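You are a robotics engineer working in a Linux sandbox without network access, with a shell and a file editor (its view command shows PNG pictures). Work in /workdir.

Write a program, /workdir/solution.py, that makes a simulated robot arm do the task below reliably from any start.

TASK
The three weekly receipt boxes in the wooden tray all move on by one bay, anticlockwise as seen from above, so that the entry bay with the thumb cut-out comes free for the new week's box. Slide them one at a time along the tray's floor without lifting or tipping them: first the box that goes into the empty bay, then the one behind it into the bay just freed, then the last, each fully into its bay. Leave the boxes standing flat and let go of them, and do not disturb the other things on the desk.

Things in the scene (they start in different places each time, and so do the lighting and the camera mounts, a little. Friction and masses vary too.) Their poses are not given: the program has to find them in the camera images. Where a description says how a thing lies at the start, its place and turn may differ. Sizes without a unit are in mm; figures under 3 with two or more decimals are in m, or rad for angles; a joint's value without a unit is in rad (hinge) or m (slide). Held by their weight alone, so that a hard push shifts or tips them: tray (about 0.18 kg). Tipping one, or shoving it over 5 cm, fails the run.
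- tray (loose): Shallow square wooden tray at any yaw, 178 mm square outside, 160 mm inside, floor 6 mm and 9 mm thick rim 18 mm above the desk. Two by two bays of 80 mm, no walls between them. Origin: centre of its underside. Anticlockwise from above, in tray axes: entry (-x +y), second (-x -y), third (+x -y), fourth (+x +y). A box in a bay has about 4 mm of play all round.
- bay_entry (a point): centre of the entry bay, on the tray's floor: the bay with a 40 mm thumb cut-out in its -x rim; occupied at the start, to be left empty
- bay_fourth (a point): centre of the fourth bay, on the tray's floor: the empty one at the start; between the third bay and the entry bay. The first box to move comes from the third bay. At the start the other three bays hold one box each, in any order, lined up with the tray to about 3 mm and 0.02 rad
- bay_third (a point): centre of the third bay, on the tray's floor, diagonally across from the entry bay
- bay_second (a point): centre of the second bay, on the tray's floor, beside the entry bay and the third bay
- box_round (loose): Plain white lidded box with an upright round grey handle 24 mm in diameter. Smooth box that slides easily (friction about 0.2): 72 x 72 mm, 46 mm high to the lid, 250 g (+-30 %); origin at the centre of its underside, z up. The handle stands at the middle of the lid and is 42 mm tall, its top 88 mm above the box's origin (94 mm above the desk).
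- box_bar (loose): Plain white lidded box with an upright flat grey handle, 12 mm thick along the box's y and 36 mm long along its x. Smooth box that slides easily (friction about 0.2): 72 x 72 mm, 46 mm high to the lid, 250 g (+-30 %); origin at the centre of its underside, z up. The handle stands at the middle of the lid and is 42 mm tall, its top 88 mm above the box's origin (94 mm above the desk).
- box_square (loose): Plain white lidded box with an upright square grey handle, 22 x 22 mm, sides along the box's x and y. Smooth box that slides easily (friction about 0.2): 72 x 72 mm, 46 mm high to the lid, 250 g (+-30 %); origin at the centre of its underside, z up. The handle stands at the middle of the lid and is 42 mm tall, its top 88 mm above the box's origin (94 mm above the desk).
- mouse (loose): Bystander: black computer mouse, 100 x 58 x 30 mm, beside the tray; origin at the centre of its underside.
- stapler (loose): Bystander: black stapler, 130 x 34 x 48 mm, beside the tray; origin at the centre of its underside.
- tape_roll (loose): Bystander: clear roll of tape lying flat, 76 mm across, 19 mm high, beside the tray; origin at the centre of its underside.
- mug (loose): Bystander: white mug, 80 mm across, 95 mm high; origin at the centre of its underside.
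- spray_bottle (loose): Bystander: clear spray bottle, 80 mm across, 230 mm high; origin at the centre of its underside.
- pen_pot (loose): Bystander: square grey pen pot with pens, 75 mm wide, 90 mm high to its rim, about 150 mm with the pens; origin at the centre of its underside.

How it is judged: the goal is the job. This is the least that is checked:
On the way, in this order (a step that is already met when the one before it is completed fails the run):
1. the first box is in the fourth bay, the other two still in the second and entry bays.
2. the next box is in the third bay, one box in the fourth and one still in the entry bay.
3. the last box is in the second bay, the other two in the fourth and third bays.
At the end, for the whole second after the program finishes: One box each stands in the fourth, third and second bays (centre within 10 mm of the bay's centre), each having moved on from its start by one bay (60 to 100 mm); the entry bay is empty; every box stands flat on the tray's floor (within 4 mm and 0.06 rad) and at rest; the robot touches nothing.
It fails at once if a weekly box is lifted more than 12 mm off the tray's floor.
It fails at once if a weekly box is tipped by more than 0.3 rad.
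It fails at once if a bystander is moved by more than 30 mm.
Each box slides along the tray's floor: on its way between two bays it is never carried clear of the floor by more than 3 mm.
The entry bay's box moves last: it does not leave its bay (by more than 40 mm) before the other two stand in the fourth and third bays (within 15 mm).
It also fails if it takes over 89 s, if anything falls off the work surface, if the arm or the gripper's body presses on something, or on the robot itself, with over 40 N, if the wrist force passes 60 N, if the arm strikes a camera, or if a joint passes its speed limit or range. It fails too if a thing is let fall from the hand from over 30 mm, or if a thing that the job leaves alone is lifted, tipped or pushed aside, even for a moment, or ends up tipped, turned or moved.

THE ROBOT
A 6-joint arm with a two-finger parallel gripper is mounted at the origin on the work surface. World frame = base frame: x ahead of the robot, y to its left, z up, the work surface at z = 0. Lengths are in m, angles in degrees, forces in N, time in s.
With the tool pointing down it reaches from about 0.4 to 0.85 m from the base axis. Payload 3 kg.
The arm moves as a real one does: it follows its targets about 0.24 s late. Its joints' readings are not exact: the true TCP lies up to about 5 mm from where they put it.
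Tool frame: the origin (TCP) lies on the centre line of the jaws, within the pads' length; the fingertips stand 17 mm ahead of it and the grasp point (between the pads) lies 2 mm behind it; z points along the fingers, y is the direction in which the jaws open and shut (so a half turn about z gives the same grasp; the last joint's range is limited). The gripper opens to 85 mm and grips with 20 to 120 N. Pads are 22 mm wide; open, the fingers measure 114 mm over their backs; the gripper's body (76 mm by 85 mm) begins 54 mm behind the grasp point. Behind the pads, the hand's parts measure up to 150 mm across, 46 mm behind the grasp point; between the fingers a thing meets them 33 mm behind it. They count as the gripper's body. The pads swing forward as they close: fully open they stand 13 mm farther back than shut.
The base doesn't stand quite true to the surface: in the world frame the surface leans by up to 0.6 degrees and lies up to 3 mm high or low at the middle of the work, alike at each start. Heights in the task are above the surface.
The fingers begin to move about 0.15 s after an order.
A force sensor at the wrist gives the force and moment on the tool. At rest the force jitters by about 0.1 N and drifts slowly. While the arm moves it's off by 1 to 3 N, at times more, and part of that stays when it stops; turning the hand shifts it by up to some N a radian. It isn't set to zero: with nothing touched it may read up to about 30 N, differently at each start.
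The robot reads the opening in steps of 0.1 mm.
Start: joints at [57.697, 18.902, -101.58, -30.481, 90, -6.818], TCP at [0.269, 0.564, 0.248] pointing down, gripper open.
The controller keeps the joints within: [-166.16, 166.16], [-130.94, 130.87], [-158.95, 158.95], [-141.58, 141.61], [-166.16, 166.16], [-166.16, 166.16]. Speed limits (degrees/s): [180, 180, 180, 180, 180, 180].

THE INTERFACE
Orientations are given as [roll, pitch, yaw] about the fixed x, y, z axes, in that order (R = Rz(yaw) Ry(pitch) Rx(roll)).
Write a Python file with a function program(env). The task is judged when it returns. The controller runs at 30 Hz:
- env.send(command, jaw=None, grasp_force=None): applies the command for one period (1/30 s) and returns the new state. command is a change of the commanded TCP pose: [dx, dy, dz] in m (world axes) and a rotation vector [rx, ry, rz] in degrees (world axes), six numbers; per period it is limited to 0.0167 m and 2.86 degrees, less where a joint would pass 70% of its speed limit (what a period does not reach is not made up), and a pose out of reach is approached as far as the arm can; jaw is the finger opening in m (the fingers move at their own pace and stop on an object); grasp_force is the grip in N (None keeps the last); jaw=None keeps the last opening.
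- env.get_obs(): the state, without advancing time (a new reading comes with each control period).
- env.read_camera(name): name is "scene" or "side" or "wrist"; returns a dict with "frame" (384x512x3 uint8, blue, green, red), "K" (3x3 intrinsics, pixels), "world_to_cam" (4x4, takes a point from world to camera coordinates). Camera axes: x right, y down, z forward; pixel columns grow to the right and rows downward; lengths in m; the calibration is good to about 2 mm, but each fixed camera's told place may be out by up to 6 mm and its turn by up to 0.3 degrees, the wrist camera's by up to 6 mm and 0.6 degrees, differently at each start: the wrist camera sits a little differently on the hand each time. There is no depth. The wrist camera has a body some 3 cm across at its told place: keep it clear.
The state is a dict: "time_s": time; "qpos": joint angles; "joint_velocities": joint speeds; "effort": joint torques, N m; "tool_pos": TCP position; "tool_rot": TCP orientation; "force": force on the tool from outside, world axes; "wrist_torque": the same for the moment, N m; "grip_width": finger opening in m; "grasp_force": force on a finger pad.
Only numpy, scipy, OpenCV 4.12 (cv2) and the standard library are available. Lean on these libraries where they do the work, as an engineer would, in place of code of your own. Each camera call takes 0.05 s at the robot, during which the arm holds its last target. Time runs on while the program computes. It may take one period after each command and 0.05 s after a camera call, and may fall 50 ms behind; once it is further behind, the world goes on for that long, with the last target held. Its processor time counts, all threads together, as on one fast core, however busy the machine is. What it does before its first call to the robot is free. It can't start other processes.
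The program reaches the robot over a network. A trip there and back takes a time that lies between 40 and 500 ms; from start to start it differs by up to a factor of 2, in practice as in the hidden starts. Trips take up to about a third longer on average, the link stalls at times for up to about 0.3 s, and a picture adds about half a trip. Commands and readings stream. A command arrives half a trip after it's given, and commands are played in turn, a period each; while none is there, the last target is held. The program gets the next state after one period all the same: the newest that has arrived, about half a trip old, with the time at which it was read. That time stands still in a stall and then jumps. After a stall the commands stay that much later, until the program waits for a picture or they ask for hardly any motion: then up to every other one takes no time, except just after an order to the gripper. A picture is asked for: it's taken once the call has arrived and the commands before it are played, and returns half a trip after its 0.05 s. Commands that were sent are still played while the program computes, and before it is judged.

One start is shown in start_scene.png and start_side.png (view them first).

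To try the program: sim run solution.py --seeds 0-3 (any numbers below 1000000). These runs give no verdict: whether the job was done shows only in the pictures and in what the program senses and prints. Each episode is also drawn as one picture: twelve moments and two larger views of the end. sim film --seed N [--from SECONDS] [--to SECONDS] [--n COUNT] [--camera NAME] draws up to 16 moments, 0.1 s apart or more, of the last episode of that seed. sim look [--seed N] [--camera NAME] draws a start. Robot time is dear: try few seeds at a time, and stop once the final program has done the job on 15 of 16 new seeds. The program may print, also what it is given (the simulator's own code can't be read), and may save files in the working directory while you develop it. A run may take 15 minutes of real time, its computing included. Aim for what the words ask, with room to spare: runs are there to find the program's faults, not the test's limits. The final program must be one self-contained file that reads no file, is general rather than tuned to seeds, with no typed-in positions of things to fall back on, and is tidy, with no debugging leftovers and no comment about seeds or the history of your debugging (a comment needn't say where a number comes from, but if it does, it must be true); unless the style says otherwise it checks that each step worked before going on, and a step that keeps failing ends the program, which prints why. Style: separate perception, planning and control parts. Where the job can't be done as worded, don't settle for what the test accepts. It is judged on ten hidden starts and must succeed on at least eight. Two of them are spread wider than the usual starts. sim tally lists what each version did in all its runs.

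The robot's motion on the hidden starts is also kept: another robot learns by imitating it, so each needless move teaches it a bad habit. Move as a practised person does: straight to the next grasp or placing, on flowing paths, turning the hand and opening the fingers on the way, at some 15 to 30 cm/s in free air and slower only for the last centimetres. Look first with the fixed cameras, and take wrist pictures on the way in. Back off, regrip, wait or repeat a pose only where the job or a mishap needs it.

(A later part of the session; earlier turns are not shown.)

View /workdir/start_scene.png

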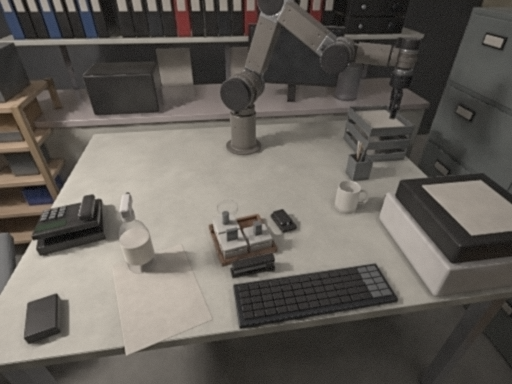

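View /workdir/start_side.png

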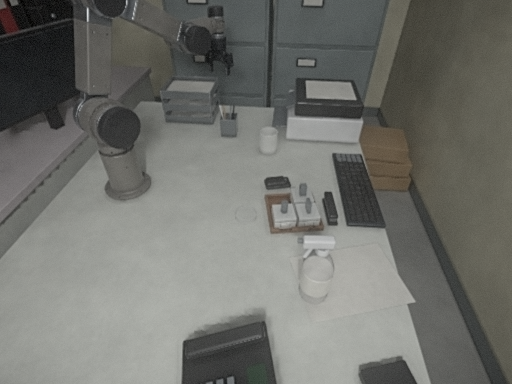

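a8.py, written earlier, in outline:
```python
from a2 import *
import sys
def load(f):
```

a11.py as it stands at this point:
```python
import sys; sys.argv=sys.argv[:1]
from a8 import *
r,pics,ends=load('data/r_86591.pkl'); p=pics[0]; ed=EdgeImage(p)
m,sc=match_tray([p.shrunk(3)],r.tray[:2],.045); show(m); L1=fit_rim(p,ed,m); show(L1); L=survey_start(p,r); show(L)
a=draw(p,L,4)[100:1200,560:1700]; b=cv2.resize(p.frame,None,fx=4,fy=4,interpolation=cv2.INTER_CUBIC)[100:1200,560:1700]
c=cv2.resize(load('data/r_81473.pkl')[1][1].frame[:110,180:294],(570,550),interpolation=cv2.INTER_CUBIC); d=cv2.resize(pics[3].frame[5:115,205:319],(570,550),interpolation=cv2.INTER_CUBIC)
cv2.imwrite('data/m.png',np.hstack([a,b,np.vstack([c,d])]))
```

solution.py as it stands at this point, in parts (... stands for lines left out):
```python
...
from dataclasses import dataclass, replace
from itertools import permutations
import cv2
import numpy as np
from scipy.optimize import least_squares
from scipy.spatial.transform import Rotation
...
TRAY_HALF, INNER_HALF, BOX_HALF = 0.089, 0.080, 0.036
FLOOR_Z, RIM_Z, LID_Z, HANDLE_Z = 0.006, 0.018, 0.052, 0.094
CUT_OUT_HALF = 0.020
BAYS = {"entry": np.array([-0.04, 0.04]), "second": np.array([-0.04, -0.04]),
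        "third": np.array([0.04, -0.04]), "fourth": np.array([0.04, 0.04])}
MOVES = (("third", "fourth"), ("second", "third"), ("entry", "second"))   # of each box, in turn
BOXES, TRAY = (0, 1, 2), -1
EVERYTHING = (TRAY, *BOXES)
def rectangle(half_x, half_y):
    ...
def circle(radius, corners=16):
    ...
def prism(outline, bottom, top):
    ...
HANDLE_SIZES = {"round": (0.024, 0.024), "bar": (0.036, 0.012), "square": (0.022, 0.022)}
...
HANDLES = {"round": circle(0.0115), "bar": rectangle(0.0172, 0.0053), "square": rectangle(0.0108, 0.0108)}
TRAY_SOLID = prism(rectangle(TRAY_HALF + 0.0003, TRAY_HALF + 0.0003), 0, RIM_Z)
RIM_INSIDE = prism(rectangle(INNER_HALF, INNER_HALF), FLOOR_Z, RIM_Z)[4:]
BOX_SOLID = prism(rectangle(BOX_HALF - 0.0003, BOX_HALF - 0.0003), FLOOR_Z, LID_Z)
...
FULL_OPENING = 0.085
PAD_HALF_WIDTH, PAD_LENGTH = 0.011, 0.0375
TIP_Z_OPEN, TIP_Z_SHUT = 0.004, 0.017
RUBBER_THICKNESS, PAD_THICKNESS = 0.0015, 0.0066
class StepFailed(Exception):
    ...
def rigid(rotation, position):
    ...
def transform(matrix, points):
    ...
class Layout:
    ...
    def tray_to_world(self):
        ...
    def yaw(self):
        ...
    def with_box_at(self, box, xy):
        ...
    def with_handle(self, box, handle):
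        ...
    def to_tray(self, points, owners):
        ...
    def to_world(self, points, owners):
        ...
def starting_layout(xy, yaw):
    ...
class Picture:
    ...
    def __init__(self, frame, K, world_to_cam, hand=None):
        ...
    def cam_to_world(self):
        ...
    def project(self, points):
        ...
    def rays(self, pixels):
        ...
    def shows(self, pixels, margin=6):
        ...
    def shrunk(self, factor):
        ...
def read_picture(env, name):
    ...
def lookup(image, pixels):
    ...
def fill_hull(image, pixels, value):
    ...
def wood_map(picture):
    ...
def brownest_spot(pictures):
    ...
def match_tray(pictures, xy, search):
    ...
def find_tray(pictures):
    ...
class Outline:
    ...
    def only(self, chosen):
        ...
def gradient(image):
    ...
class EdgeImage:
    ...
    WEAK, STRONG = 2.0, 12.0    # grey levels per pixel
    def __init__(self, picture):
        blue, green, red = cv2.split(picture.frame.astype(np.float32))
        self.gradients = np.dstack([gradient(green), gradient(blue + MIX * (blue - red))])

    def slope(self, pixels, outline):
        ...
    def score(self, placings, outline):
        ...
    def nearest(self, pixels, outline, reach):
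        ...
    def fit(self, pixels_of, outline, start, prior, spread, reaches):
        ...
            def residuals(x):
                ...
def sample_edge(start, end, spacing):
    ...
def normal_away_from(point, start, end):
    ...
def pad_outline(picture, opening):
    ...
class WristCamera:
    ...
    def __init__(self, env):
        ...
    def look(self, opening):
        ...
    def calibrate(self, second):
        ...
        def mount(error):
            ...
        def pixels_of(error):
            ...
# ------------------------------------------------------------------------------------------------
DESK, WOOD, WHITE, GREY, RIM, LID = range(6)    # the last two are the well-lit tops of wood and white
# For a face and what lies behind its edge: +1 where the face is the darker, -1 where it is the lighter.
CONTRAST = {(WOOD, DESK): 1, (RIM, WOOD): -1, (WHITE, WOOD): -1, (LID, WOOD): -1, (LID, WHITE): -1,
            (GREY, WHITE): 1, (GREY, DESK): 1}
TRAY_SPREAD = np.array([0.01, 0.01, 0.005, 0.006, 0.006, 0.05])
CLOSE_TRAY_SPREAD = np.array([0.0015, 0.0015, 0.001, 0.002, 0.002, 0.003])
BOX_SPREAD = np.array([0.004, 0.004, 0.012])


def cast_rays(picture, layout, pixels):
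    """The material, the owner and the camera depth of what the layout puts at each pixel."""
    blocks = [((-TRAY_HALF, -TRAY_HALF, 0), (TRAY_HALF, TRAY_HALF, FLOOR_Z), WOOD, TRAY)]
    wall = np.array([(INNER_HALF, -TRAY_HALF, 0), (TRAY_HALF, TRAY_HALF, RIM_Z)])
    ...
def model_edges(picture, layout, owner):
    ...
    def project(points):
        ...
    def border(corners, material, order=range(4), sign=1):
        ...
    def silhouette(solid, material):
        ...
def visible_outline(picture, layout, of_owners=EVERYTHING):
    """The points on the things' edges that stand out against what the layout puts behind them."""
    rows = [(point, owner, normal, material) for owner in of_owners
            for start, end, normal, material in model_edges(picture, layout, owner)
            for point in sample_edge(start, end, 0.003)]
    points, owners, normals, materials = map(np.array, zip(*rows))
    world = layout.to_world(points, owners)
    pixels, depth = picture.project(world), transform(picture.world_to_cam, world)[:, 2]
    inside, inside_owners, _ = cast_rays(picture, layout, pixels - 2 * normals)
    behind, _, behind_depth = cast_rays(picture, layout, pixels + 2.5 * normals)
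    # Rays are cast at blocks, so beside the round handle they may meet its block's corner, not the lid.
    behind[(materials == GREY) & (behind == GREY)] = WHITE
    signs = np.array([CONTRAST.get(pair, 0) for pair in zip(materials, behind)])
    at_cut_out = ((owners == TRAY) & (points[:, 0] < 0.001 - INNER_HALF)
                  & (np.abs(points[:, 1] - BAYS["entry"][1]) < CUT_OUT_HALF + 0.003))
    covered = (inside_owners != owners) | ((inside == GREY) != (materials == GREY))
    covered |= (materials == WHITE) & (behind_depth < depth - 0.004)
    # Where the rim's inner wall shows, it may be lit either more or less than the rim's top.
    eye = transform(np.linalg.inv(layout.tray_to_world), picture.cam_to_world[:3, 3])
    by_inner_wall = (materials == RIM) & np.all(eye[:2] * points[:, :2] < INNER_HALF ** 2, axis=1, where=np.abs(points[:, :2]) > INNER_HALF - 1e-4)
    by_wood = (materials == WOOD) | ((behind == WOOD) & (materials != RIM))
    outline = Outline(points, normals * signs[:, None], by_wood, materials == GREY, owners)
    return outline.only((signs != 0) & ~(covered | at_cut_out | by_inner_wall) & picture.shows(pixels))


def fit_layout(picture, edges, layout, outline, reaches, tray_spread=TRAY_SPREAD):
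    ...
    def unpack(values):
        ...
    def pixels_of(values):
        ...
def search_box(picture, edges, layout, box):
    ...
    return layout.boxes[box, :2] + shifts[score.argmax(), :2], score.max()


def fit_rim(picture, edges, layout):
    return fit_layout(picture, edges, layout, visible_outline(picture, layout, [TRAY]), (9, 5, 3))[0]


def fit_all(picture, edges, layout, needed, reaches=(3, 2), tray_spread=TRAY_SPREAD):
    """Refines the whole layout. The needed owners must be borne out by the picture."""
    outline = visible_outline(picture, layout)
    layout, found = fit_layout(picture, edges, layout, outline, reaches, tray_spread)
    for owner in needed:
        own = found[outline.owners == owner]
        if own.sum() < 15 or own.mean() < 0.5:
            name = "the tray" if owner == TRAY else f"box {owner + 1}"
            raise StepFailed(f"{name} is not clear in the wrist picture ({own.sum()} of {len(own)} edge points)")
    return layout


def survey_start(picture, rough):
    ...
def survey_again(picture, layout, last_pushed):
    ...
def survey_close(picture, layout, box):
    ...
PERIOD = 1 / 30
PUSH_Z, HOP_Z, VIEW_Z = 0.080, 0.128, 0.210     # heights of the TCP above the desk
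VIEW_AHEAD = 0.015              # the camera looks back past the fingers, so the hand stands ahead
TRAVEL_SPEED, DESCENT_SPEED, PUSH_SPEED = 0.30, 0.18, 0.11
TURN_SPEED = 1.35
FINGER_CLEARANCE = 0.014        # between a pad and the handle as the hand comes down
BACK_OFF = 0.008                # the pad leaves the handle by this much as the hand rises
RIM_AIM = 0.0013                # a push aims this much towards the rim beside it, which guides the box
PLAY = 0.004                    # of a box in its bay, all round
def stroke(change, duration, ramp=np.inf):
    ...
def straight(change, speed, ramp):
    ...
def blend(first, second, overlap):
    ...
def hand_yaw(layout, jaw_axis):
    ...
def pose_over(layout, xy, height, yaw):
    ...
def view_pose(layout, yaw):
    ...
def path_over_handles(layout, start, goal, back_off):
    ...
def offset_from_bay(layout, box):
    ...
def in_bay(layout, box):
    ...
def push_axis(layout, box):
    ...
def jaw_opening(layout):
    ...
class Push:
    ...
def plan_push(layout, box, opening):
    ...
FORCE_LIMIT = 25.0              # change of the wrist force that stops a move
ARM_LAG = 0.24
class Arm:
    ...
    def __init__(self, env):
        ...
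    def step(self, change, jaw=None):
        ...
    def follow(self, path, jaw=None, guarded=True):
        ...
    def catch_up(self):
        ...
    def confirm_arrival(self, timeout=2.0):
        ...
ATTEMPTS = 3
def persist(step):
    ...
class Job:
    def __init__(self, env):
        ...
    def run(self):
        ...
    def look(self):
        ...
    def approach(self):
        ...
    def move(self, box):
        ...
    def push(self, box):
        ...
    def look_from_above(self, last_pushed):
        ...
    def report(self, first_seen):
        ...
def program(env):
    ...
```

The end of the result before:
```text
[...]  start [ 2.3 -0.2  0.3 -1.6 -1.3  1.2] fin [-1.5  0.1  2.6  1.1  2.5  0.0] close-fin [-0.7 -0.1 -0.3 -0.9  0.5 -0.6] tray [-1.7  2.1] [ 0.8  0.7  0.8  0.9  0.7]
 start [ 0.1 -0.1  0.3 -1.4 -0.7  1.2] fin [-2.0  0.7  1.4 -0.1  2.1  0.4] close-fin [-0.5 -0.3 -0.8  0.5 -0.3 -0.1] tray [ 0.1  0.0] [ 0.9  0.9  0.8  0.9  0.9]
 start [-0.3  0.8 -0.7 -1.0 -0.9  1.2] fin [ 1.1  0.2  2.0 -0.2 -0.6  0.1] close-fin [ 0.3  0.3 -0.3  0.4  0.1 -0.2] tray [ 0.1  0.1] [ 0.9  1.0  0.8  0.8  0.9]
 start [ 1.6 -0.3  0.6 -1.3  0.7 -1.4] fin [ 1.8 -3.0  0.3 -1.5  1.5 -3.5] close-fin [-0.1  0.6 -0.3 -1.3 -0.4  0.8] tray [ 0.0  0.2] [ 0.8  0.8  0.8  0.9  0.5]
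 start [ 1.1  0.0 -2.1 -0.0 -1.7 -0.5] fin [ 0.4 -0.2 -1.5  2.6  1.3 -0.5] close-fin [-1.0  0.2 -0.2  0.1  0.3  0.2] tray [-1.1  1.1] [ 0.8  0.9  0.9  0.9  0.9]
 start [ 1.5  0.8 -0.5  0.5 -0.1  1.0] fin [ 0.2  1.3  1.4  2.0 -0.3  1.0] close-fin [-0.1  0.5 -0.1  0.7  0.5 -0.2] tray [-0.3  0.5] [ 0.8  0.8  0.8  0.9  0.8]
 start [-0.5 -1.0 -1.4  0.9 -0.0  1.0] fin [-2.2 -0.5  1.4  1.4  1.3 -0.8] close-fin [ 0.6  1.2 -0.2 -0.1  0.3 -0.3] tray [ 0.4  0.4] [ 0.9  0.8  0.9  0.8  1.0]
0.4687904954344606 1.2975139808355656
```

```bash
cd /workdir; sed -i 's/^MIX=1/MIX=2/' solution.py; cat > a11.py <<'E'
import sys; sys.argv=sys.argv[:1]
from a8 import *
r,pics,ends=load('data/r_86591.pkl'); p=pics[0]
L=survey_start(p,r); show(L); F=survey_again(pics[4],L,2); show(F); print(sup(pics[4],F))
a=draw(p,L,4)[100:1200,560:1700]; b=draw(pics[4],F,4)[200:1300,560:1700]
cv2.imwrite('data/m.png',np.hstack([a,b]))
E
python a11.py
```

View /workdir/data/m.png

```text
  tray [ 571.4 -159.7   -3.1] [ -0.2  -0.0 327.1] boxes [ 41.6 -40.3   0.2 -39.4 -41.3   0.0 -39.3  38.6  -0.1] ('bar', 'round', 'square')
  tray [ 571.4 -159.6   -2.7] [ -0.4   0.1 327.1] boxes [ 41.9  36.9   0.5  41.1 -42.0   2.0 -38.5 -43.4   0.5] ('bar', 'round', 'square')
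[np.float64(0.943127962085308), np.float64(0.8838383838383839), np.float64(0.6852791878172588), np.float64(0.9225352112676056)]
```

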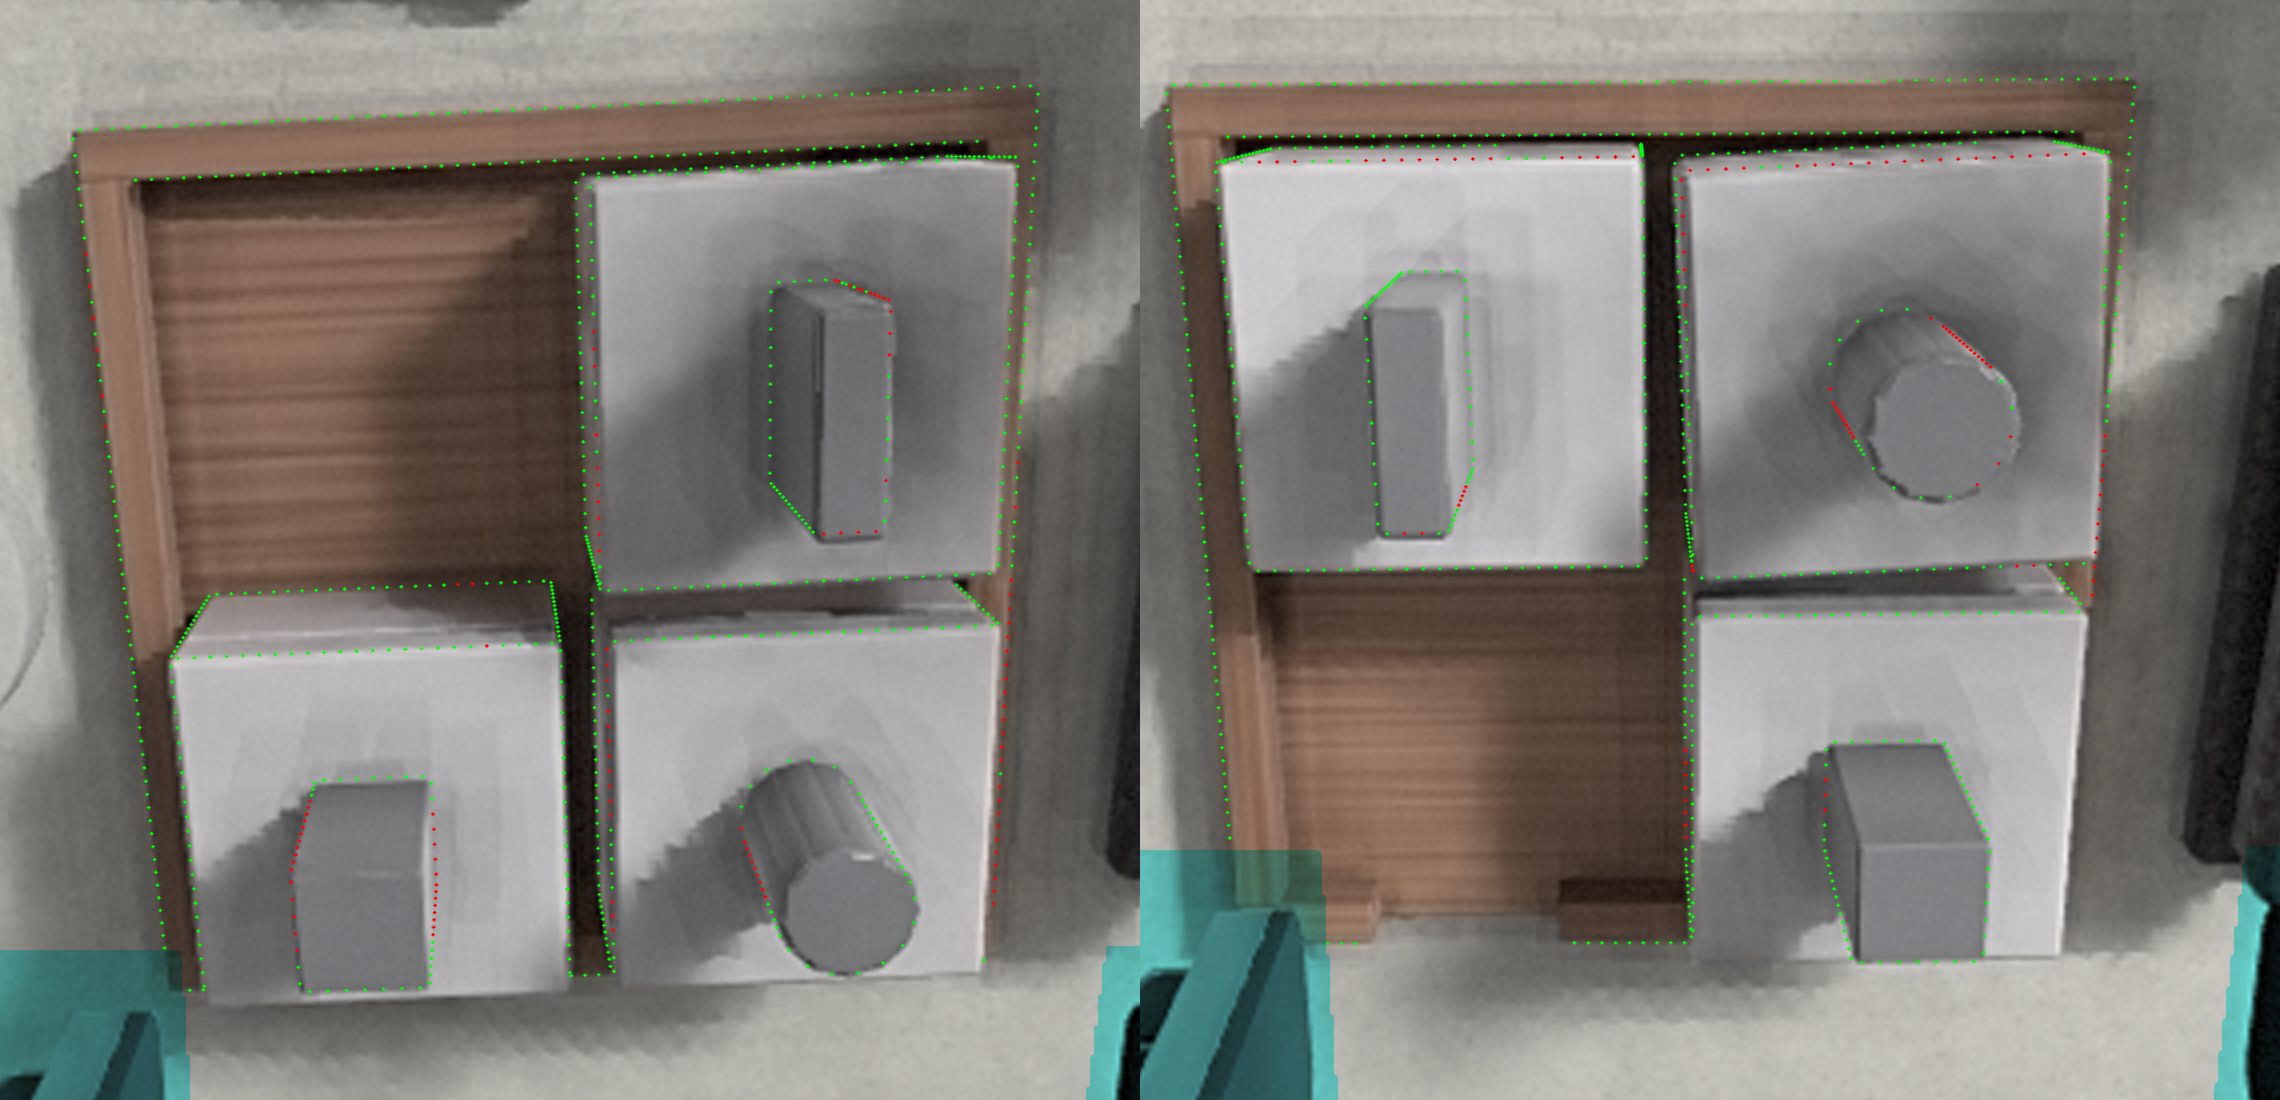

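```bash
cd /workdir; python - <<'E'
s=open('solution.py').read()
def rep(a,b):
    global s
    assert a in s,a
    s=s.replace(a,b)
rep("MIX=2\n",""); rep("blue + MIX * (blue - red)","3 * blue - 2 * red")
rep("[0.004, 0.004, 0.012]","[0.004, 0.004, 0.025]"); rep("reaches=(3, 2)","reaches=(4, 3, 2)")
rep('''    by_inner_wall = (materials == RIM) & np.all(eye[:2] * points[:, :2] < INNER_HALF ** 2, axis=1, where=np.abs(points[:, :2]) > INNER_HALF - 1e-4)''',
'''    outwards = np.sign(points[:, :2]) * np.isclose(np.abs(points[:, :2]), INNER_HALF)
    by_inner_wall = (materials == RIM) & (outwards @ eye[:2] < INNER_HALF)''')
open('solution.py','w').write(s)
E
python a8.py 2 | cut -c1-200; awk 'length>120' solution.py; cat solution.py
cat solution.py > fault.py; cat >> fault.py <<'E'
_plan=plan_push; _n=[0]
def plan_push(layout,box,opening):
    p=_plan(layout,box,opening); _n[0]+=1
    if _n[0]==2: p.end=p.end-(p.end-p.start)*0.3
    return p
_push=Job.push
_close=survey_close
def survey_close(picture,layout,box):
    return _close(picture,layout,box)
E
sim run fault.py --seeds 10
```

```text
MIX 2.0
 start [-0.0  0.4 -0.9 -1.3  1.3 -0.0] fin [-0.5  0.2 -0.1 -0.8  0.6  0.4] close-fin [-0.5  0.5 -0.8  0.7  0.3  0.1] tray [-0.4  0.4] [ 0.9  0.9  0.8  0.9  0.9]
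 start [ 0.1  1.2  0.8 -0.3 -0.9  0.0] fin [ 0.3  1.7  2.9  2.0  0.9  1.2] close-fin [ 0.3  0.0 -0.0  0.5  0.3 -0.1] tray [-0.3  0.5] [ 0.9  0.9  0.7  0.8  0.8]
 start [ 1.0  0.7  1.0 -0.2 -1.1  1.9] fin [ 0.1 -0.0  0.5 -1.4  0.6  0.6] close-fin [-1.0  0.3 -0.9  0.2 -0.2 -0.1] tray [-0.3  0.3] [ 0.9  0.9  0.9  0.9  0.9]
 start [ 0.8  1.4 -2.2 -0.1 -2.0  1.4] fin [ 0.9 -0.2 -0.2  1.7  2.2 -0.2] close-fin [-0.4  0.3 -0.3 -0.1 -0.1  0.1] tray [-1.0  1.1] [ 0.9  0.8  0.9  0.9  0.8]
 start [ 1.5  0.1  1.5  0.4 -0.1  1.6] fin [-0.4  1.4  2.4  4.3 -2.9  1.3] close-fin [ 0.0 -0.4 -0.2  0.1  0.2 -0.1] tray [-0.1  0.3] [ 0.9  0.9  0.9  0.8  0.9]
 start [ 2.3 -0.2  0.3 -1.6 -1.2  1.2] fin [-1.5  0.2  2.5  1.2  2.4  0.1] close-fin [-0.6 -0.3 -0.1 -0.4  0.6 -0.7] tray [-1.7  2.1] [ 0.8  0.7  0.9  0.9  0.7]
 start [ 0.2 -0.1  0.3 -1.4 -0.7  1.2] fin [-1.9  0.6  1.4 -0.2  2.2  0.3] close-fin [-0.7 -0.1 -0.8  0.5 -0.4  0.0] tray [ 0.1  0.1] [ 0.9  0.9  0.8  0.9  0.9]
 start [-0.3  0.8 -0.6 -1.0 -0.9  1.2] fin [ 1.1  0.2  2.1 -0.2 -0.7  0.1] close-fin [ 0.3  0.3 -0.3  0.4  0.5  0.2] tray [ 0.0  0.1] [ 0.9  1.0  0.9  0.8  0.9]
 start [ 1.5 -0.3  0.5 -1.4  0.4 -1.4] fin [ 1.8 -3.0  1.1 -2.1  1.5 -3.5] close-fin [-0.2  0.5 -0.8 -1.1 -0.4  0.7] tray [ 0.0  0.2] [ 0.8  0.9  0.9  0.9  0.7]
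 start [ 1.1  0.0 -2.2 -0.0 -1.7 -0.5] fin [ 0.4 -0.0 -1.6  2.6  1.3 -0.5] close-fin [-1.0  0.1 -0.2 -0.0  0.4  0.1] tray [-1.0  1.1] [ 0.8  0.9  0.9  0.9  0.9]
 start [ 1.5  0.8 -0.5  0.5 -0.0  1.0] fin [ 0.1  1.3  1.6  2.3 -0.2  1.1] close-fin [-0.0  0.4 -0.7  0.4  0.4 -0.2] tray [-0.3  0.6] [ 0.8  0.8  0.9  0.9  0.8]
 start [-0.5 -1.0 -1.4  0.9 -0.1  1.0] fin [-2.2 -0.4  1.5  1.6  1.3 -0.8] close-fin [ 0.6  1.1 -0.2 -0.2  0.2 -0.4] tray [ 0.4  0.3] [ 0.9  0.8  0.9  0.8  1.0]
0.463665358257696 1.0936581467384798
"""Move the three receipt boxes in the tray on by one bay, anticlockwise.

The fixed cameras find the tray roughly. A wrist picture on the way in measures the tray, the
boxes and where the camera sits relative to the fingers. The fingers then come down astride each
handle and push it with the rear pad. The handle is not clamped, so the box stays on the floor under
its own weight and the stiff arm can neither lift it nor press it down. A wrist picture at the end of
each push checks where the box stands.

Units are m, rad, N and s unless a name says otherwise.
"""
from dataclasses import dataclass, replace
from itertools import permutations

import cv2
import numpy as np
from scipy.optimize import least_squares
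from scipy.spatial.transform import Rotation

cv2.setNumThreads(1)

# ------------------------------------------------------------------------------------------------
# The things, in tray axes
# ------------------------------------------------------------------------------------------------
TRAY_HALF, INNER_HALF, BOX_HALF = 0.089, 0.080, 0.036
FLOOR_Z, RIM_Z, LID_Z, HANDLE_Z = 0.006, 0.018, 0.052, 0.094
CUT_OUT_HALF = 0.020
BAYS = {"entry": np.array([-0.04, 0.04]), "second": np.array([-0.04, -0.04]),
        "third": np.array([0.04, -0.04]), "fourth": np.array([0.04, 0.04])}
MOVES = (("third", "fourth"), ("second", "third"), ("entry", "second"))   # of each box, in turn
BOXES, TRAY = (0, 1, 2), -1
EVERYTHING = (TRAY, *BOXES)


def rectangle(half_x, half_y):
    return np.array([[1, 1], [-1, 1], [-1, -1], [1, -1]]) * [half_x, half_y]


def circle(radius, corners=16):
    angles = np.linspace(0, 2 * np.pi, corners, endpoint=False)
    return radius * np.c_[np.cos(angles), np.sin(angles)]


def prism(outline, bottom, top):
    return np.array([[x, y, z] for z in (bottom, top) for x, y in outline])


HANDLE_SIZES = {"round": (0.024, 0.024), "bar": (0.036, 0.012), "square": (0.022, 0.022)}

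# The outlines as the wrist camera sees them: a little off the true sizes, as measured in its pictures.
HANDLES = {"round": circle(0.0115), "bar": rectangle(0.0172, 0.0053), "square": rectangle(0.0108, 0.0108)}
TRAY_SOLID = prism(rectangle(TRAY_HALF + 0.0003, TRAY_HALF + 0.0003), 0, RIM_Z)
RIM_INSIDE = prism(rectangle(INNER_HALF, INNER_HALF), FLOOR_Z, RIM_Z)[4:]
BOX_SOLID = prism(rectangle(BOX_HALF - 0.0003, BOX_HALF - 0.0003), FLOOR_Z, LID_Z)

# The finger pads, in tool axes. Each has a dark rubber face on a light metal plate.
FULL_OPENING = 0.085
PAD_HALF_WIDTH, PAD_LENGTH = 0.011, 0.0375
TIP_Z_OPEN, TIP_Z_SHUT = 0.004, 0.017
RUBBER_THICKNESS, PAD_THICKNESS = 0.0015, 0.0066


class StepFailed(Exception):
    """A step did not work; the message says why."""


def rigid(rotation, position):
    matrix = np.eye(4)
    matrix[:3, :3], matrix[:3, 3] = rotation.as_matrix(), position
    return matrix


def transform(matrix, points):
    return points @ matrix[:3, :3].T + matrix[:3, 3]


@dataclass(frozen=True)
class Layout:
    """Where the tray and the boxes stand."""
    tray: np.ndarray        # x, y, z, roll, pitch, yaw in the world
    boxes: np.ndarray       # a row of x, y, yaw for each box, in tray axes
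    handles: tuple = ("square",) * 3

    @property
    def tray_to_world(self):
        return rigid(Rotation.from_euler("xyz", self.tray[3:]), self.tray[:3])

    @property
    def yaw(self):
        return self.tray[5]

    def with_box_at(self, box, xy):
        boxes = self.boxes.copy()
        boxes[box, :2] = xy
        return replace(self, boxes=boxes)

    def with_handle(self, box, handle):
        return replace(self, handles=self.handles[:box] + (handle,) + self.handles[box + 1:])

    def to_tray(self, points, owners):
        """Points given in their owners' axes (a box's number, or TRAY), in tray axes."""
        x, y, yaw = np.vstack([self.boxes, np.zeros(3)])[owners].T
        cos, sin = np.cos(yaw), np.sin(yaw)
        return np.c_[x + cos * points[:, 0] - sin * points[:, 1],
                     y + sin * points[:, 0] + cos * points[:, 1], points[:, 2]]

    def to_world(self, points, owners):
        return transform(self.tray_to_world, self.to_tray(points, owners))


def starting_layout(xy, yaw):
    return Layout(np.r_[xy, 0, 0, 0, yaw], np.array([np.r_[BAYS[bay], 0] for bay, _ in MOVES]))


# ------------------------------------------------------------------------------------------------
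# Perception: pictures
# ------------------------------------------------------------------------------------------------
class Picture:
    """A frame with its camera model, and a mask of what the fingers hide."""

    def __init__(self, frame, K, world_to_cam, hand=None):
        self.frame, self.K, self.world_to_cam = frame, np.asarray(K), np.asarray(world_to_cam)
        self.hand = hand        # for a wrist picture, where the TCP was when it was taken
        self.hidden = np.zeros(frame.shape[:2], np.uint8)

    @property
    def cam_to_world(self):
        return np.linalg.inv(self.world_to_cam)

    def project(self, points):
        pixels = transform(self.world_to_cam, points) @ self.K.T
        return pixels[..., :2] / pixels[..., 2:]

    def rays(self, pixels):
        return np.c_[pixels, np.ones(len(pixels))] @ np.linalg.inv(self.K).T @ self.world_to_cam[:3, :3]

    def shows(self, pixels, margin=6):
        height, width = self.hidden.shape
        inside = np.all((pixels > margin) & (pixels < [width - margin, height - margin]), axis=1)
        return inside & (lookup(self.hidden, pixels[:, None])[:, 0] == 0)

    def shrunk(self, factor):
        K = self.K.copy()
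        K[:2] /= factor
        K[:2, 2] += 0.5 / factor - 0.5
        frame = cv2.resize(self.frame, None, fx=1 / factor, fy=1 / factor, interpolation=cv2.INTER_AREA)
        return Picture(frame, K, self.world_to_cam)


def read_picture(env, name):
    shot = env.read_camera(name)
    return Picture(shot["frame"], shot["K"], shot["world_to_cam"])


def lookup(image, pixels):
    return cv2.remap(image, pixels.astype(np.float32), None, cv2.INTER_LINEAR)


def fill_hull(image, pixels, value):
    hull = cv2.convexHull(np.round(pixels * 16).astype(np.int32))
    cv2.fillConvexPoly(image, hull, value, cv2.LINE_AA, shift=4)


def wood_map(picture):
    """How brown each pixel is, from 0 to 1, once the mostly grey scene is balanced to neutral."""
    image = cv2.GaussianBlur(picture.frame, (0, 0), 0.7).astype(np.float32)
    pixels = image[::8, ::8].reshape(-1, 3)
    grey = np.median(pixels[pixels.sum(1) >= np.median(pixels.sum(1))], axis=0)
    blue, green, red = cv2.split(image * (grey.mean() / grey))
    warmth = (red - blue) / (red + blue + 20)
    return np.clip((warmth - 0.03) / 0.10, 0, 1) * (red - green > 0.3 * (red - blue))


# ------------------------------------------------------------------------------------------------
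# Perception: finding the tray by its colour
# ------------------------------------------------------------------------------------------------
def brownest_spot(pictures):
    """The place within the arm's reach where all pictures show a tray-sized patch of wood."""
    cell = 0.008
    x, y = np.meshgrid(np.arange(0.25, 0.95, cell), np.arange(-0.6, 0.6, cell))
    grid = np.dstack([x, y, np.full_like(x, RIM_Z)])
    size = int(2.4 * TRAY_HALF / cell) | 1
    votes = (np.hypot(x, y) < 0.9).astype(np.float32)
    for picture in pictures:
        votes *= cv2.blur(lookup(wood_map(picture), picture.project(grid)), (size, size)) + 0.002
    return grid.reshape(-1, 3)[cv2.GaussianBlur(votes, (0, 0), 3).argmax(), :2]


def match_tray(pictures, xy, search):
    """Matches the wood that three boxes leave visible, at any yaw and within `search` of xy.

    Returns the best starting layout and its correlation."""
    block = prism(HANDLES["square"], LID_Z, HANDLE_Z)
    solids = np.vstack([TRAY_SOLID] + [solid + np.r_[BAYS[bay], 0]
                                       for bay, _ in MOVES for solid in (BOX_SOLID, block)])
    centre, yaws = np.r_[xy, RIM_Z], np.radians(np.arange(0, 360, 4))
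    scores = np.zeros((len(yaws), len(pictures)))
    places = np.zeros((len(yaws), len(pictures), 2))
    for j, picture in enumerate(pictures):
        eye = picture.cam_to_world[:3, 3]
        scale = picture.K[0, 0] / transform(picture.world_to_cam, centre)[2]
        half, slack, middle = int(0.14 * scale), int(search * scale), picture.project(centre)
        window = cv2.getRectSubPix(wood_map(picture), (2 * (half + slack) + 1,) * 2, tuple(middle))
        for i, yaw in enumerate(yaws):
            corners = picture.project(transform(starting_layout(xy, yaw).tray_to_world, solids))
            template = np.zeros((2 * half + 1,) * 2, np.uint8)
            for k, solid in enumerate(corners.reshape(-1, 8, 2) - middle + half):
                fill_hull(template, solid, 255 if k == 0 else 0)
            match = cv2.matchTemplate(window, template.astype(np.float32), cv2.TM_CCOEFF_NORMED)
            _, scores[i, j], _, shift = cv2.minMaxLoc(match)
            ray = picture.rays((middle + shift - slack)[None])[0]
            places[i, j] = (eye + ray * (RIM_Z - eye[2]) / ray[2])[:2]
    best = scores.sum(1).argmax()
    place = np.average(places[best], axis=0, weights=np.maximum(scores[best], 0.01) ** 4)
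    return starting_layout(place, yaws[best]), scores[best].max()


def find_tray(pictures):
    """A rough layout from the fixed cameras."""
    layout, score = match_tray(pictures, brownest_spot(pictures), search=0.08)
    if score < 0.4:
        raise StepFailed(f"the fixed cameras do not show the tray (match {score:.2f})")
    return layout


# ------------------------------------------------------------------------------------------------
# Perception: fitting models to edges
# ------------------------------------------------------------------------------------------------
@dataclass
class Outline:
    """Points on a model's edges, each in its owner's axes."""
    points: np.ndarray
    normals: np.ndarray     # in the picture, pointing to the lighter side
    by_wood: np.ndarray     # whether the edge has wood on one side and grey or white on the other
    on_handle: np.ndarray
    owners: np.ndarray

    def only(self, chosen):
        return Outline(*(column[chosen] for column in vars(self).values()))


def gradient(image):
    image = cv2.GaussianBlur(image, (0, 0), 0.8)
    return np.dstack([cv2.Sobel(image, cv2.CV_32F, *order, scale=1 / 8) for order in ((1, 0), (0, 1))])


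class EdgeImage:
    """A picture's gradients: one of brightness, and one of a mix of colours in which sunlit wood
    is still darker than a grey surface in shadow."""
    WEAK, STRONG = 2.0, 12.0    # grey levels per pixel

    def __init__(self, picture):
        blue, green, red = cv2.split(picture.frame.astype(np.float32))
        self.gradients = np.dstack([gradient(green), gradient(3 * blue - 2 * red)])

    def slope(self, pixels, outline):
        wood = outline.by_wood[:, None]
        return np.einsum("npc,nc->np", lookup(self.gradients, pixels),
                         np.c_[outline.normals * ~wood, outline.normals * wood])

    def score(self, placings, outline):
        """How well each of several placings (points x placings x 2) lies on edges, up to 1."""
        return np.tanh(self.slope(placings, outline) / self.STRONG).mean(0)

    def nearest(self, pixels, outline, reach):
        """The distance along each normal to the best edge within reach, and a weight for it."""
        step = 0.5
        offsets = np.arange(-reach - step, reach + 1.5 * step, step)
        slope = self.slope(pixels[:, None] + offsets[:, None] * outline.normals[:, None], outline)
        before, at, after = slope[:, :-2], slope[:, 1:-1], slope[:, 2:]
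        merit = at * (at >= before) * (at > after) * (at > self.WEAK)
        pick = np.arange(len(pixels)), (merit * np.exp(-0.5 * (offsets[1:-1] / reach) ** 2)).argmax(1)
        bend = np.minimum(before[pick] - 2 * at[pick] + after[pick], -1e-6)
        distance = offsets[1:-1][pick[1]] + step * np.clip((before[pick] - after[pick]) / (2 * bend), -1, 1)
        return distance, np.minimum(merit[pick] / self.STRONG, 1)

    def fit(self, pixels_of, outline, start, prior, spread, reaches):
        """Adjusts parameters until `pixels_of` them lie on edges, held loosely to prior +- spread.

        Returns the parameters and, for each point, whether an edge bears it out."""
        x = (start - prior) / spread
        for reach in reaches:
            pixels = pixels_of(prior + x * spread)
            distance, weight = self.nearest(pixels, outline, reach)
            targets, tolerance = pixels + distance[:, None] * outline.normals, reach / 3

            def residuals(x):
                miss = ((pixels_of(prior + x * spread) - targets) * outline.normals).sum(1)
                return np.r_[weight * miss / np.sqrt(1 + (miss / tolerance) ** 2), x]

            x = least_squares(residuals, x, method="lm", xtol=1e-2, ftol=1e-2).x
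        distance, weight = self.nearest(pixels_of(prior + x * spread), outline, 3)
< truncated lines 306-493 >
...d


def search_box(picture, edges, layout, box):
    """The best place for a box within 6 mm of where the layout has it, and a score for it."""
    outline = visible_outline(picture, layout, [box])
    on_handle = outline.on_handle
    if on_handle.sum() < 10:
        return layout.boxes[box, :2], 0.0
    steps = np.arange(-0.006, 0.0061, 0.0006)
    shifts = np.stack(np.meshgrid(steps, steps, [0]), -1).reshape(-1, 3)
    points = layout.to_tray(outline.points, outline.owners)[:, None] + shifts
    placings = picture.project(transform(layout.tray_to_world, points))
    score = edges.score(placings, outline) + edges.score(placings[on_handle], outline.only(on_handle))
    return layout.boxes[box, :2] + shifts[score.argmax(), :2], score.max()


def fit_rim(picture, edges, layout):
    return fit_layout(picture, edges, layout, visible_outline(picture, layout, [TRAY]), (9, 5, 3))[0]


def fit_all(picture, edges, layout, needed, reaches=(4, 3, 2), tray_spread=TRAY_SPREAD):
    """Refines the whole layout. The needed owners must be borne out by the picture."""
    outline = visible_outline(picture, layout)
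    layout, found = fit_layout(picture, edges, layout, outline, reaches, tray_spread)
    for owner in needed:
        own = found[outline.owners == owner]
        if own.sum() < 15 or own.mean() < 0.5:
            name = "the tray" if owner == TRAY else f"box {owner + 1}"
            raise StepFailed(f"{name} is not clear in the wrist picture ({own.sum()} of {len(own)} edge points)")
    return layout


def survey_start(picture, rough):
    """Measures the starting layout from above and tells the handles apart."""
    layout, score = match_tray([picture.shrunk(3)], rough.tray[:2], search=0.045)
    if score < 0.5:
        raise StepFailed(f"the wrist camera does not show the tray with one bay empty (match {score:.2f})")
    edges = EdgeImage(picture)
    layout = fit_rim(picture, edges, layout)
    trials = {(box, handle): search_box(picture, edges, layout.with_handle(box, handle), box)
              for box in BOXES for handle in HANDLES}
    handles = max(permutations(HANDLES), key=lambda order: sum(trials[key][1] for key in enumerate(order)))
    for box, handle in enumerate(handles):
        layout = layout.with_handle(box, handle).with_box_at(box, trials[box, handle][0])
    return fit_all(picture, edges, layout, needed=EVERYTHING)


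def survey_again(picture, layout, last_pushed):
    """Measures the layout from above once more. The box last pushed may be anywhere between its bays."""
    edges = EdgeImage(picture)
    layout = fit_rim(picture, edges, layout)
    for box, (source, target) in enumerate(MOVES[:last_pushed + 1]):
        places = np.linspace(BAYS[target], BAYS[source], 9 if box == last_pushed else 1)
        trials = [search_box(picture, edges, layout.with_box_at(box, place), box) for place in places]
        layout = layout.with_box_at(box, max(trials, key=lambda trial: trial[1])[0])
    return fit_all(picture, edges, layout, needed=EVERYTHING)


def survey_close(picture, layout, box):
    """Measures the box between the fingers against what little of the tray shows from so low."""
    edges = EdgeImage(picture)
    layout = layout.with_box_at(box, search_box(picture, edges, layout, box)[0])
    return fit_all(picture, edges, layout, needed=(box,), reaches=(8, 4, 2), tray_spread=CLOSE_TRAY_SPREAD)


# ------------------------------------------------------------------------------------------------
# Planning. A pose is x, y, z, yaw with the hand pointing down; a path is one change of pose a period.
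# ------------------------------------------------------------------------------------------------
PERIOD = 1 / 30
PUSH_Z, HOP_Z, VIEW_Z = 0.080, 0.128, 0.210     # heights of the TCP above the desk
VIEW_AHEAD = 0.015              # the camera looks back past the fingers, so the hand stands ahead
TRAVEL_SPEED, DESCENT_SPEED, PUSH_SPEED = 0.30, 0.18, 0.11
TURN_SPEED = 1.35
FINGER_CLEARANCE = 0.014        # between a pad and the handle as the hand comes down
BACK_OFF = 0.008                # the pad leaves the handle by this much as the hand rises
RIM_AIM = 0.0013                # a push aims this much towards the rim beside it, which guides the box
PLAY = 0.004                    # of a box in its bay, all round


def stroke(change, duration, ramp=np.inf):
    """A straight path whose speed rises and falls smoothly, each for at most `ramp` seconds."""
    count = max(2, round(duration / PERIOD))
    phase = (np.arange(count) + 0.5) / count
    speed = np.sin(np.pi / 2 * np.minimum(np.minimum(phase, 1 - phase) / min(0.5, ramp / duration), 1)) ** 2
    return np.outer(speed / speed.sum(), change)


def straight(change, speed, ramp):
    cruise = max(np.linalg.norm(change[:3]) / speed, abs(change[3]) / TURN_SPEED)
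    return stroke(change, max(cruise, ramp) + ramp, ramp)


def blend(first, second, overlap):
    """One path after another, the second setting off `overlap` seconds before the first ends."""
    shared = min(round(overlap / PERIOD), len(first), len(second))
    path = np.vstack([first, second[shared:]])
    path[len(first) - shared:len(first)] += second[:shared]
    return path


def hand_yaw(layout, jaw_axis):
    """The yaw that opens the jaws along one of the tray's axes.

    Of the two that do, it is the one within the last joint's range that has the camera
    facing away from the robot's base, or to its left."""
    highest = min(np.arctan2(layout.tray[1], layout.tray[0]) + np.radians(143), np.radians(135))
    return highest - (highest - layout.yaw - (1 - jaw_axis) * np.pi / 2) % np.pi


def pose_over(layout, xy, height, yaw):
    position = transform(layout.tray_to_world, np.r_[xy, height])
    return np.r_[position[:2], layout.tray[2] + height, yaw]


def view_pose(layout, yaw):
    return pose_over(layout, (0, 0), VIEW_Z, yaw) + VIEW_AHEAD * np.array([np.cos(yaw), np.sin(yaw), 0, 0])


def path_over_handles(layout, start, goal, back_off):
    """An arch that lifts the fingertips clear of the handles, crosses, and comes down.

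    Rising, crossing and descending overlap for as long as the fingertips are above the handles."""
    clear = layout.tray[2] + HOP_Z
    top = max(start[2], goal[2], clear)
    up, down = np.array([0, 0, top - start[2], 0]), np.array([0, 0, goal[2] - top, 0])
    path = straight(goal - start - up - down - back_off, TRAVEL_SPEED, ramp=0.35)
    if up.any():
        rise = blend(stroke(back_off, 0.3), straight(up, TRAVEL_SPEED, ramp=0.27), overlap=0.25)
        path = blend(rise, path, overlap=0.27 + (top - clear) / TRAVEL_SPEED)
    if down.any():
        descent = straight(down, DESCENT_SPEED, ramp=0.33)
        path = blend(path, descent, overlap=0.27 + (top - clear) / DESCENT_SPEED)
    return path


def offset_from_bay(layout, box):
    return layout.boxes[box, :2] - BAYS[MOVES[box][1]]


def in_bay(layout, box):
    """Outwards the rim holds a box in, so there the bound only has to catch a wrong measurement."""
    inwards = -offset_from_bay(layout, box) * np.sign(BAYS[MOVES[box][1]])
    return inwards.max() < PLAY and inwards.min() > -1.5 * PLAY


def push_axis(layout, box):
    return np.abs(offset_from_bay(layout, box)).argmax()


def jaw_opening(layout):
    """One opening that straddles every handle still to be pushed."""
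    return 2 * FINGER_CLEARANCE + max(HANDLE_SIZES[handle][push_axis(layout, box)]
                                      for box, handle in enumerate(layout.handles) if not in_bay(layout, box))


@dataclass
class Push:
    """The fingers come down astride a handle at `start`, and the rear pad pushes it until `end`."""
    start: np.ndarray
    end: np.ndarray
    back_off: np.ndarray


def plan_push(layout, box, opening):
    axis = push_axis(layout, box)
    forward = -np.sign(offset_from_bay(layout, box)[axis]) * np.eye(2)[axis]
    lead = (opening - HANDLE_SIZES[layout.handles[box]][axis]) / 2     # of the TCP over the pushed handle
    bay = BAYS[MOVES[box][1]]
    goal = bay + RIM_AIM * np.sign(bay) * np.eye(2)[1 - axis]
    start, end, clear = (pose_over(layout, xy, PUSH_Z, hand_yaw(layout, axis)) for xy in (
        layout.boxes[box, :2] + (lead - FINGER_CLEARANCE) * forward,
        goal + lead * forward,
        goal + (lead - BACK_OFF) * forward))
    return Push(start, end, clear - end)


# ------------------------------------------------------------------------------------------------
# Control
# ------------------------------------------------------------------------------------------------
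FORCE_LIMIT = 25.0              # change of the wrist force that stops a move
ARM_LAG = 0.24


class Arm:
    """Streams paths to the robot and keeps track of the commanded pose."""

    def __init__(self, env):
        self.env = env
        self.state = env.get_obs()
        self.pose = np.r_[self.state["tool_pos"], np.radians(self.state["tool_rot"][2])]

    def step(self, change, jaw=None):
        self.state = self.env.send(np.r_[change[:3], 0, 0, np.degrees(change[3])], jaw)
        self.pose = self.pose + change

    def follow(self, path, jaw=None, guarded=True):
        at_start = self.state["force"]
        for change in path:
            self.step(change, jaw)
            jaw = None
            force = np.linalg.norm(self.state["force"] - at_start)
            if guarded and force > FORCE_LIMIT:
                raise StepFailed(f"the hand met {force:.0f} N of resistance")

    def catch_up(self):
        self.follow(np.zeros((round(ARM_LAG / PERIOD), 4)))

    def confirm_arrival(self, timeout=2.0):
        self.state = self.env.get_obs()
        for _ in range(round(timeout / PERIOD)):
            if np.linalg.norm(self.state["tool_pos"] - self.pose[:3]) < 0.006:
                return
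            self.step(np.zeros(4))
        raise StepFailed("the arm did not reach its target")


# ------------------------------------------------------------------------------------------------
# The job
# ------------------------------------------------------------------------------------------------
ATTEMPTS = 3


def persist(step):
    """The result of a step that moves nothing, tried a few times if need be."""
    for _ in range(ATTEMPTS - 1):
        try:
            return step()
        except StepFailed as failure:
            print(f"Looking again: {failure}.")
    return step()


class Job:
    def __init__(self, env):
        self.env, self.arm = env, Arm(env)
        self.camera = WristCamera(env)
        self.layout = None
        self.opening = FULL_OPENING
        self.back_off = np.zeros(4)     # how the next move must begin, to get the pad off a handle

    def run(self):
        self.approach()
        first_seen = self.layout
        for box in BOXES:
            self.move(box)
        self.look_from_above(BOXES[-1])
        for box in BOXES:
            if not in_bay(self.layout, box):
                self.move(box)
                self.look_from_above(BOXES[-1])
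        self.report(first_seen)

    def look(self):
        self.arm.catch_up()
        picture = self.camera.look(self.opening)
        self.arm.confirm_arrival()
        return picture

    def approach(self):
        rough = persist(lambda: find_tray([read_picture(self.env, name) for name in ("scene", "side")]))
        view = view_pose(rough, hand_yaw(rough, push_axis(rough, BOXES[0])))
        self.arm.follow(straight(view - self.arm.pose, TRAVEL_SPEED, ramp=0.45))
        self.layout = persist(lambda: survey_start(self.look(), rough))

    def move(self, box):
        for _ in range(ATTEMPTS):
            try:
                return self.push(box)
            except StepFailed as failure:
                print(f"Checking the {self.layout.handles[box]} box from above: {failure}.")
            self.look_from_above(box)
            if in_bay(self.layout, box):
                return
        raise StepFailed(f"the {self.layout.handles[box]} box is not in its bay after {ATTEMPTS} pushes")

    def push(self, box):
        if self.opening == FULL_OPENING:
            self.opening = jaw_opening(self.layout)
        plan = plan_push(self.layout, box, self.opening)
        way_in = path_over_handles(self.layout, self.arm.pose, plan.start, self.back_off)
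        slide = straight(plan.end - plan.start, PUSH_SPEED, ramp=0.35)
        self.back_off = plan.back_off
        self.arm.follow(blend(way_in, slide, overlap=0.15), self.opening)
        picture = self.look()
        # The picture is taken as the hand comes to rest, with a last bit of the push still to come.
        to_come = ((plan.end[:3] - picture.hand) @ self.layout.tray_to_world[:3, :3])[:2]
        bay = MOVES[box][1]
        seen = survey_close(picture, self.layout.with_box_at(box, BAYS[bay] - to_come), box)
        self.layout = self.layout.with_box_at(box, seen.boxes[box, :2] + to_come)
        if not in_bay(self.layout, box):
            miss = np.linalg.norm(offset_from_bay(self.layout, box))
            raise StepFailed(f"it is {miss * 1000:.0f} mm off the {bay} bay")

    def look_from_above(self, last_pushed):
        view = view_pose(self.layout, self.arm.pose[3])
        way_out = path_over_handles(self.layout, self.arm.pose, view, self.back_off)
        self.opening, self.back_off = FULL_OPENING, np.zeros(4)
        self.arm.follow(way_out, self.opening, guarded=False)
        self.layout = persist(lambda: survey_again(self.look(), self.layout, last_pushed))

    def report(self, first_seen):
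        for box, (_, bay) in enumerate(MOVES):
            x, y = offset_from_bay(self.layout, box) * 1000
            print(f"{self.layout.handles[box]} box: {x:+.1f}, {y:+.1f} mm from the centre of the {bay} bay, "
                  f"turned {np.degrees(self.layout.boxes[box, 2]):+.1f} degrees")
        shift = self.layout.tray - first_seen.tray
        print(f"tray: {np.linalg.norm(shift[:2]) * 1000:.1f} mm and {abs(np.degrees(shift[5])):.1f} degrees "
              "from where it was first seen")
        if not all(in_bay(self.layout, box) for box in BOXES):
            raise StepFailed("a box is not fully in its bay")
        print("Done: the entry bay is free.")


def program(env):
    try:
        Job(env).run()
    except StepFailed as failure:
        print(f"Stopped: {failure}.")
seed 10: ran (24.77 s, 0.5 s of it while the program computed)
  peaks (forces smoothed over 0.04 s; joint_speed as a share of its limit): {'wrist_N': 1.94, 'joint_speed': 0.49}
  printed:
    Checking the round box from above: box 2 is not clear in the wrist picture (50 of 111 edge points).
    square box: +1.9, +0.4 mm from the centre of the fourth bay, turned -0.1 degrees
    round box: +0.8, +2.2 mm from the centre of the third bay, turned +3.4 degrees
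    bar box: -1.3, -0.0 mm from the centre of the second bay, turned +0.1 degrees
    tray: 0.1 mm and 0.1 degrees from where it was first seen
    Done: the entry bay is free.
seed 10 drawn, picture: /workdir/pics/film_19_10.png
1 run
```

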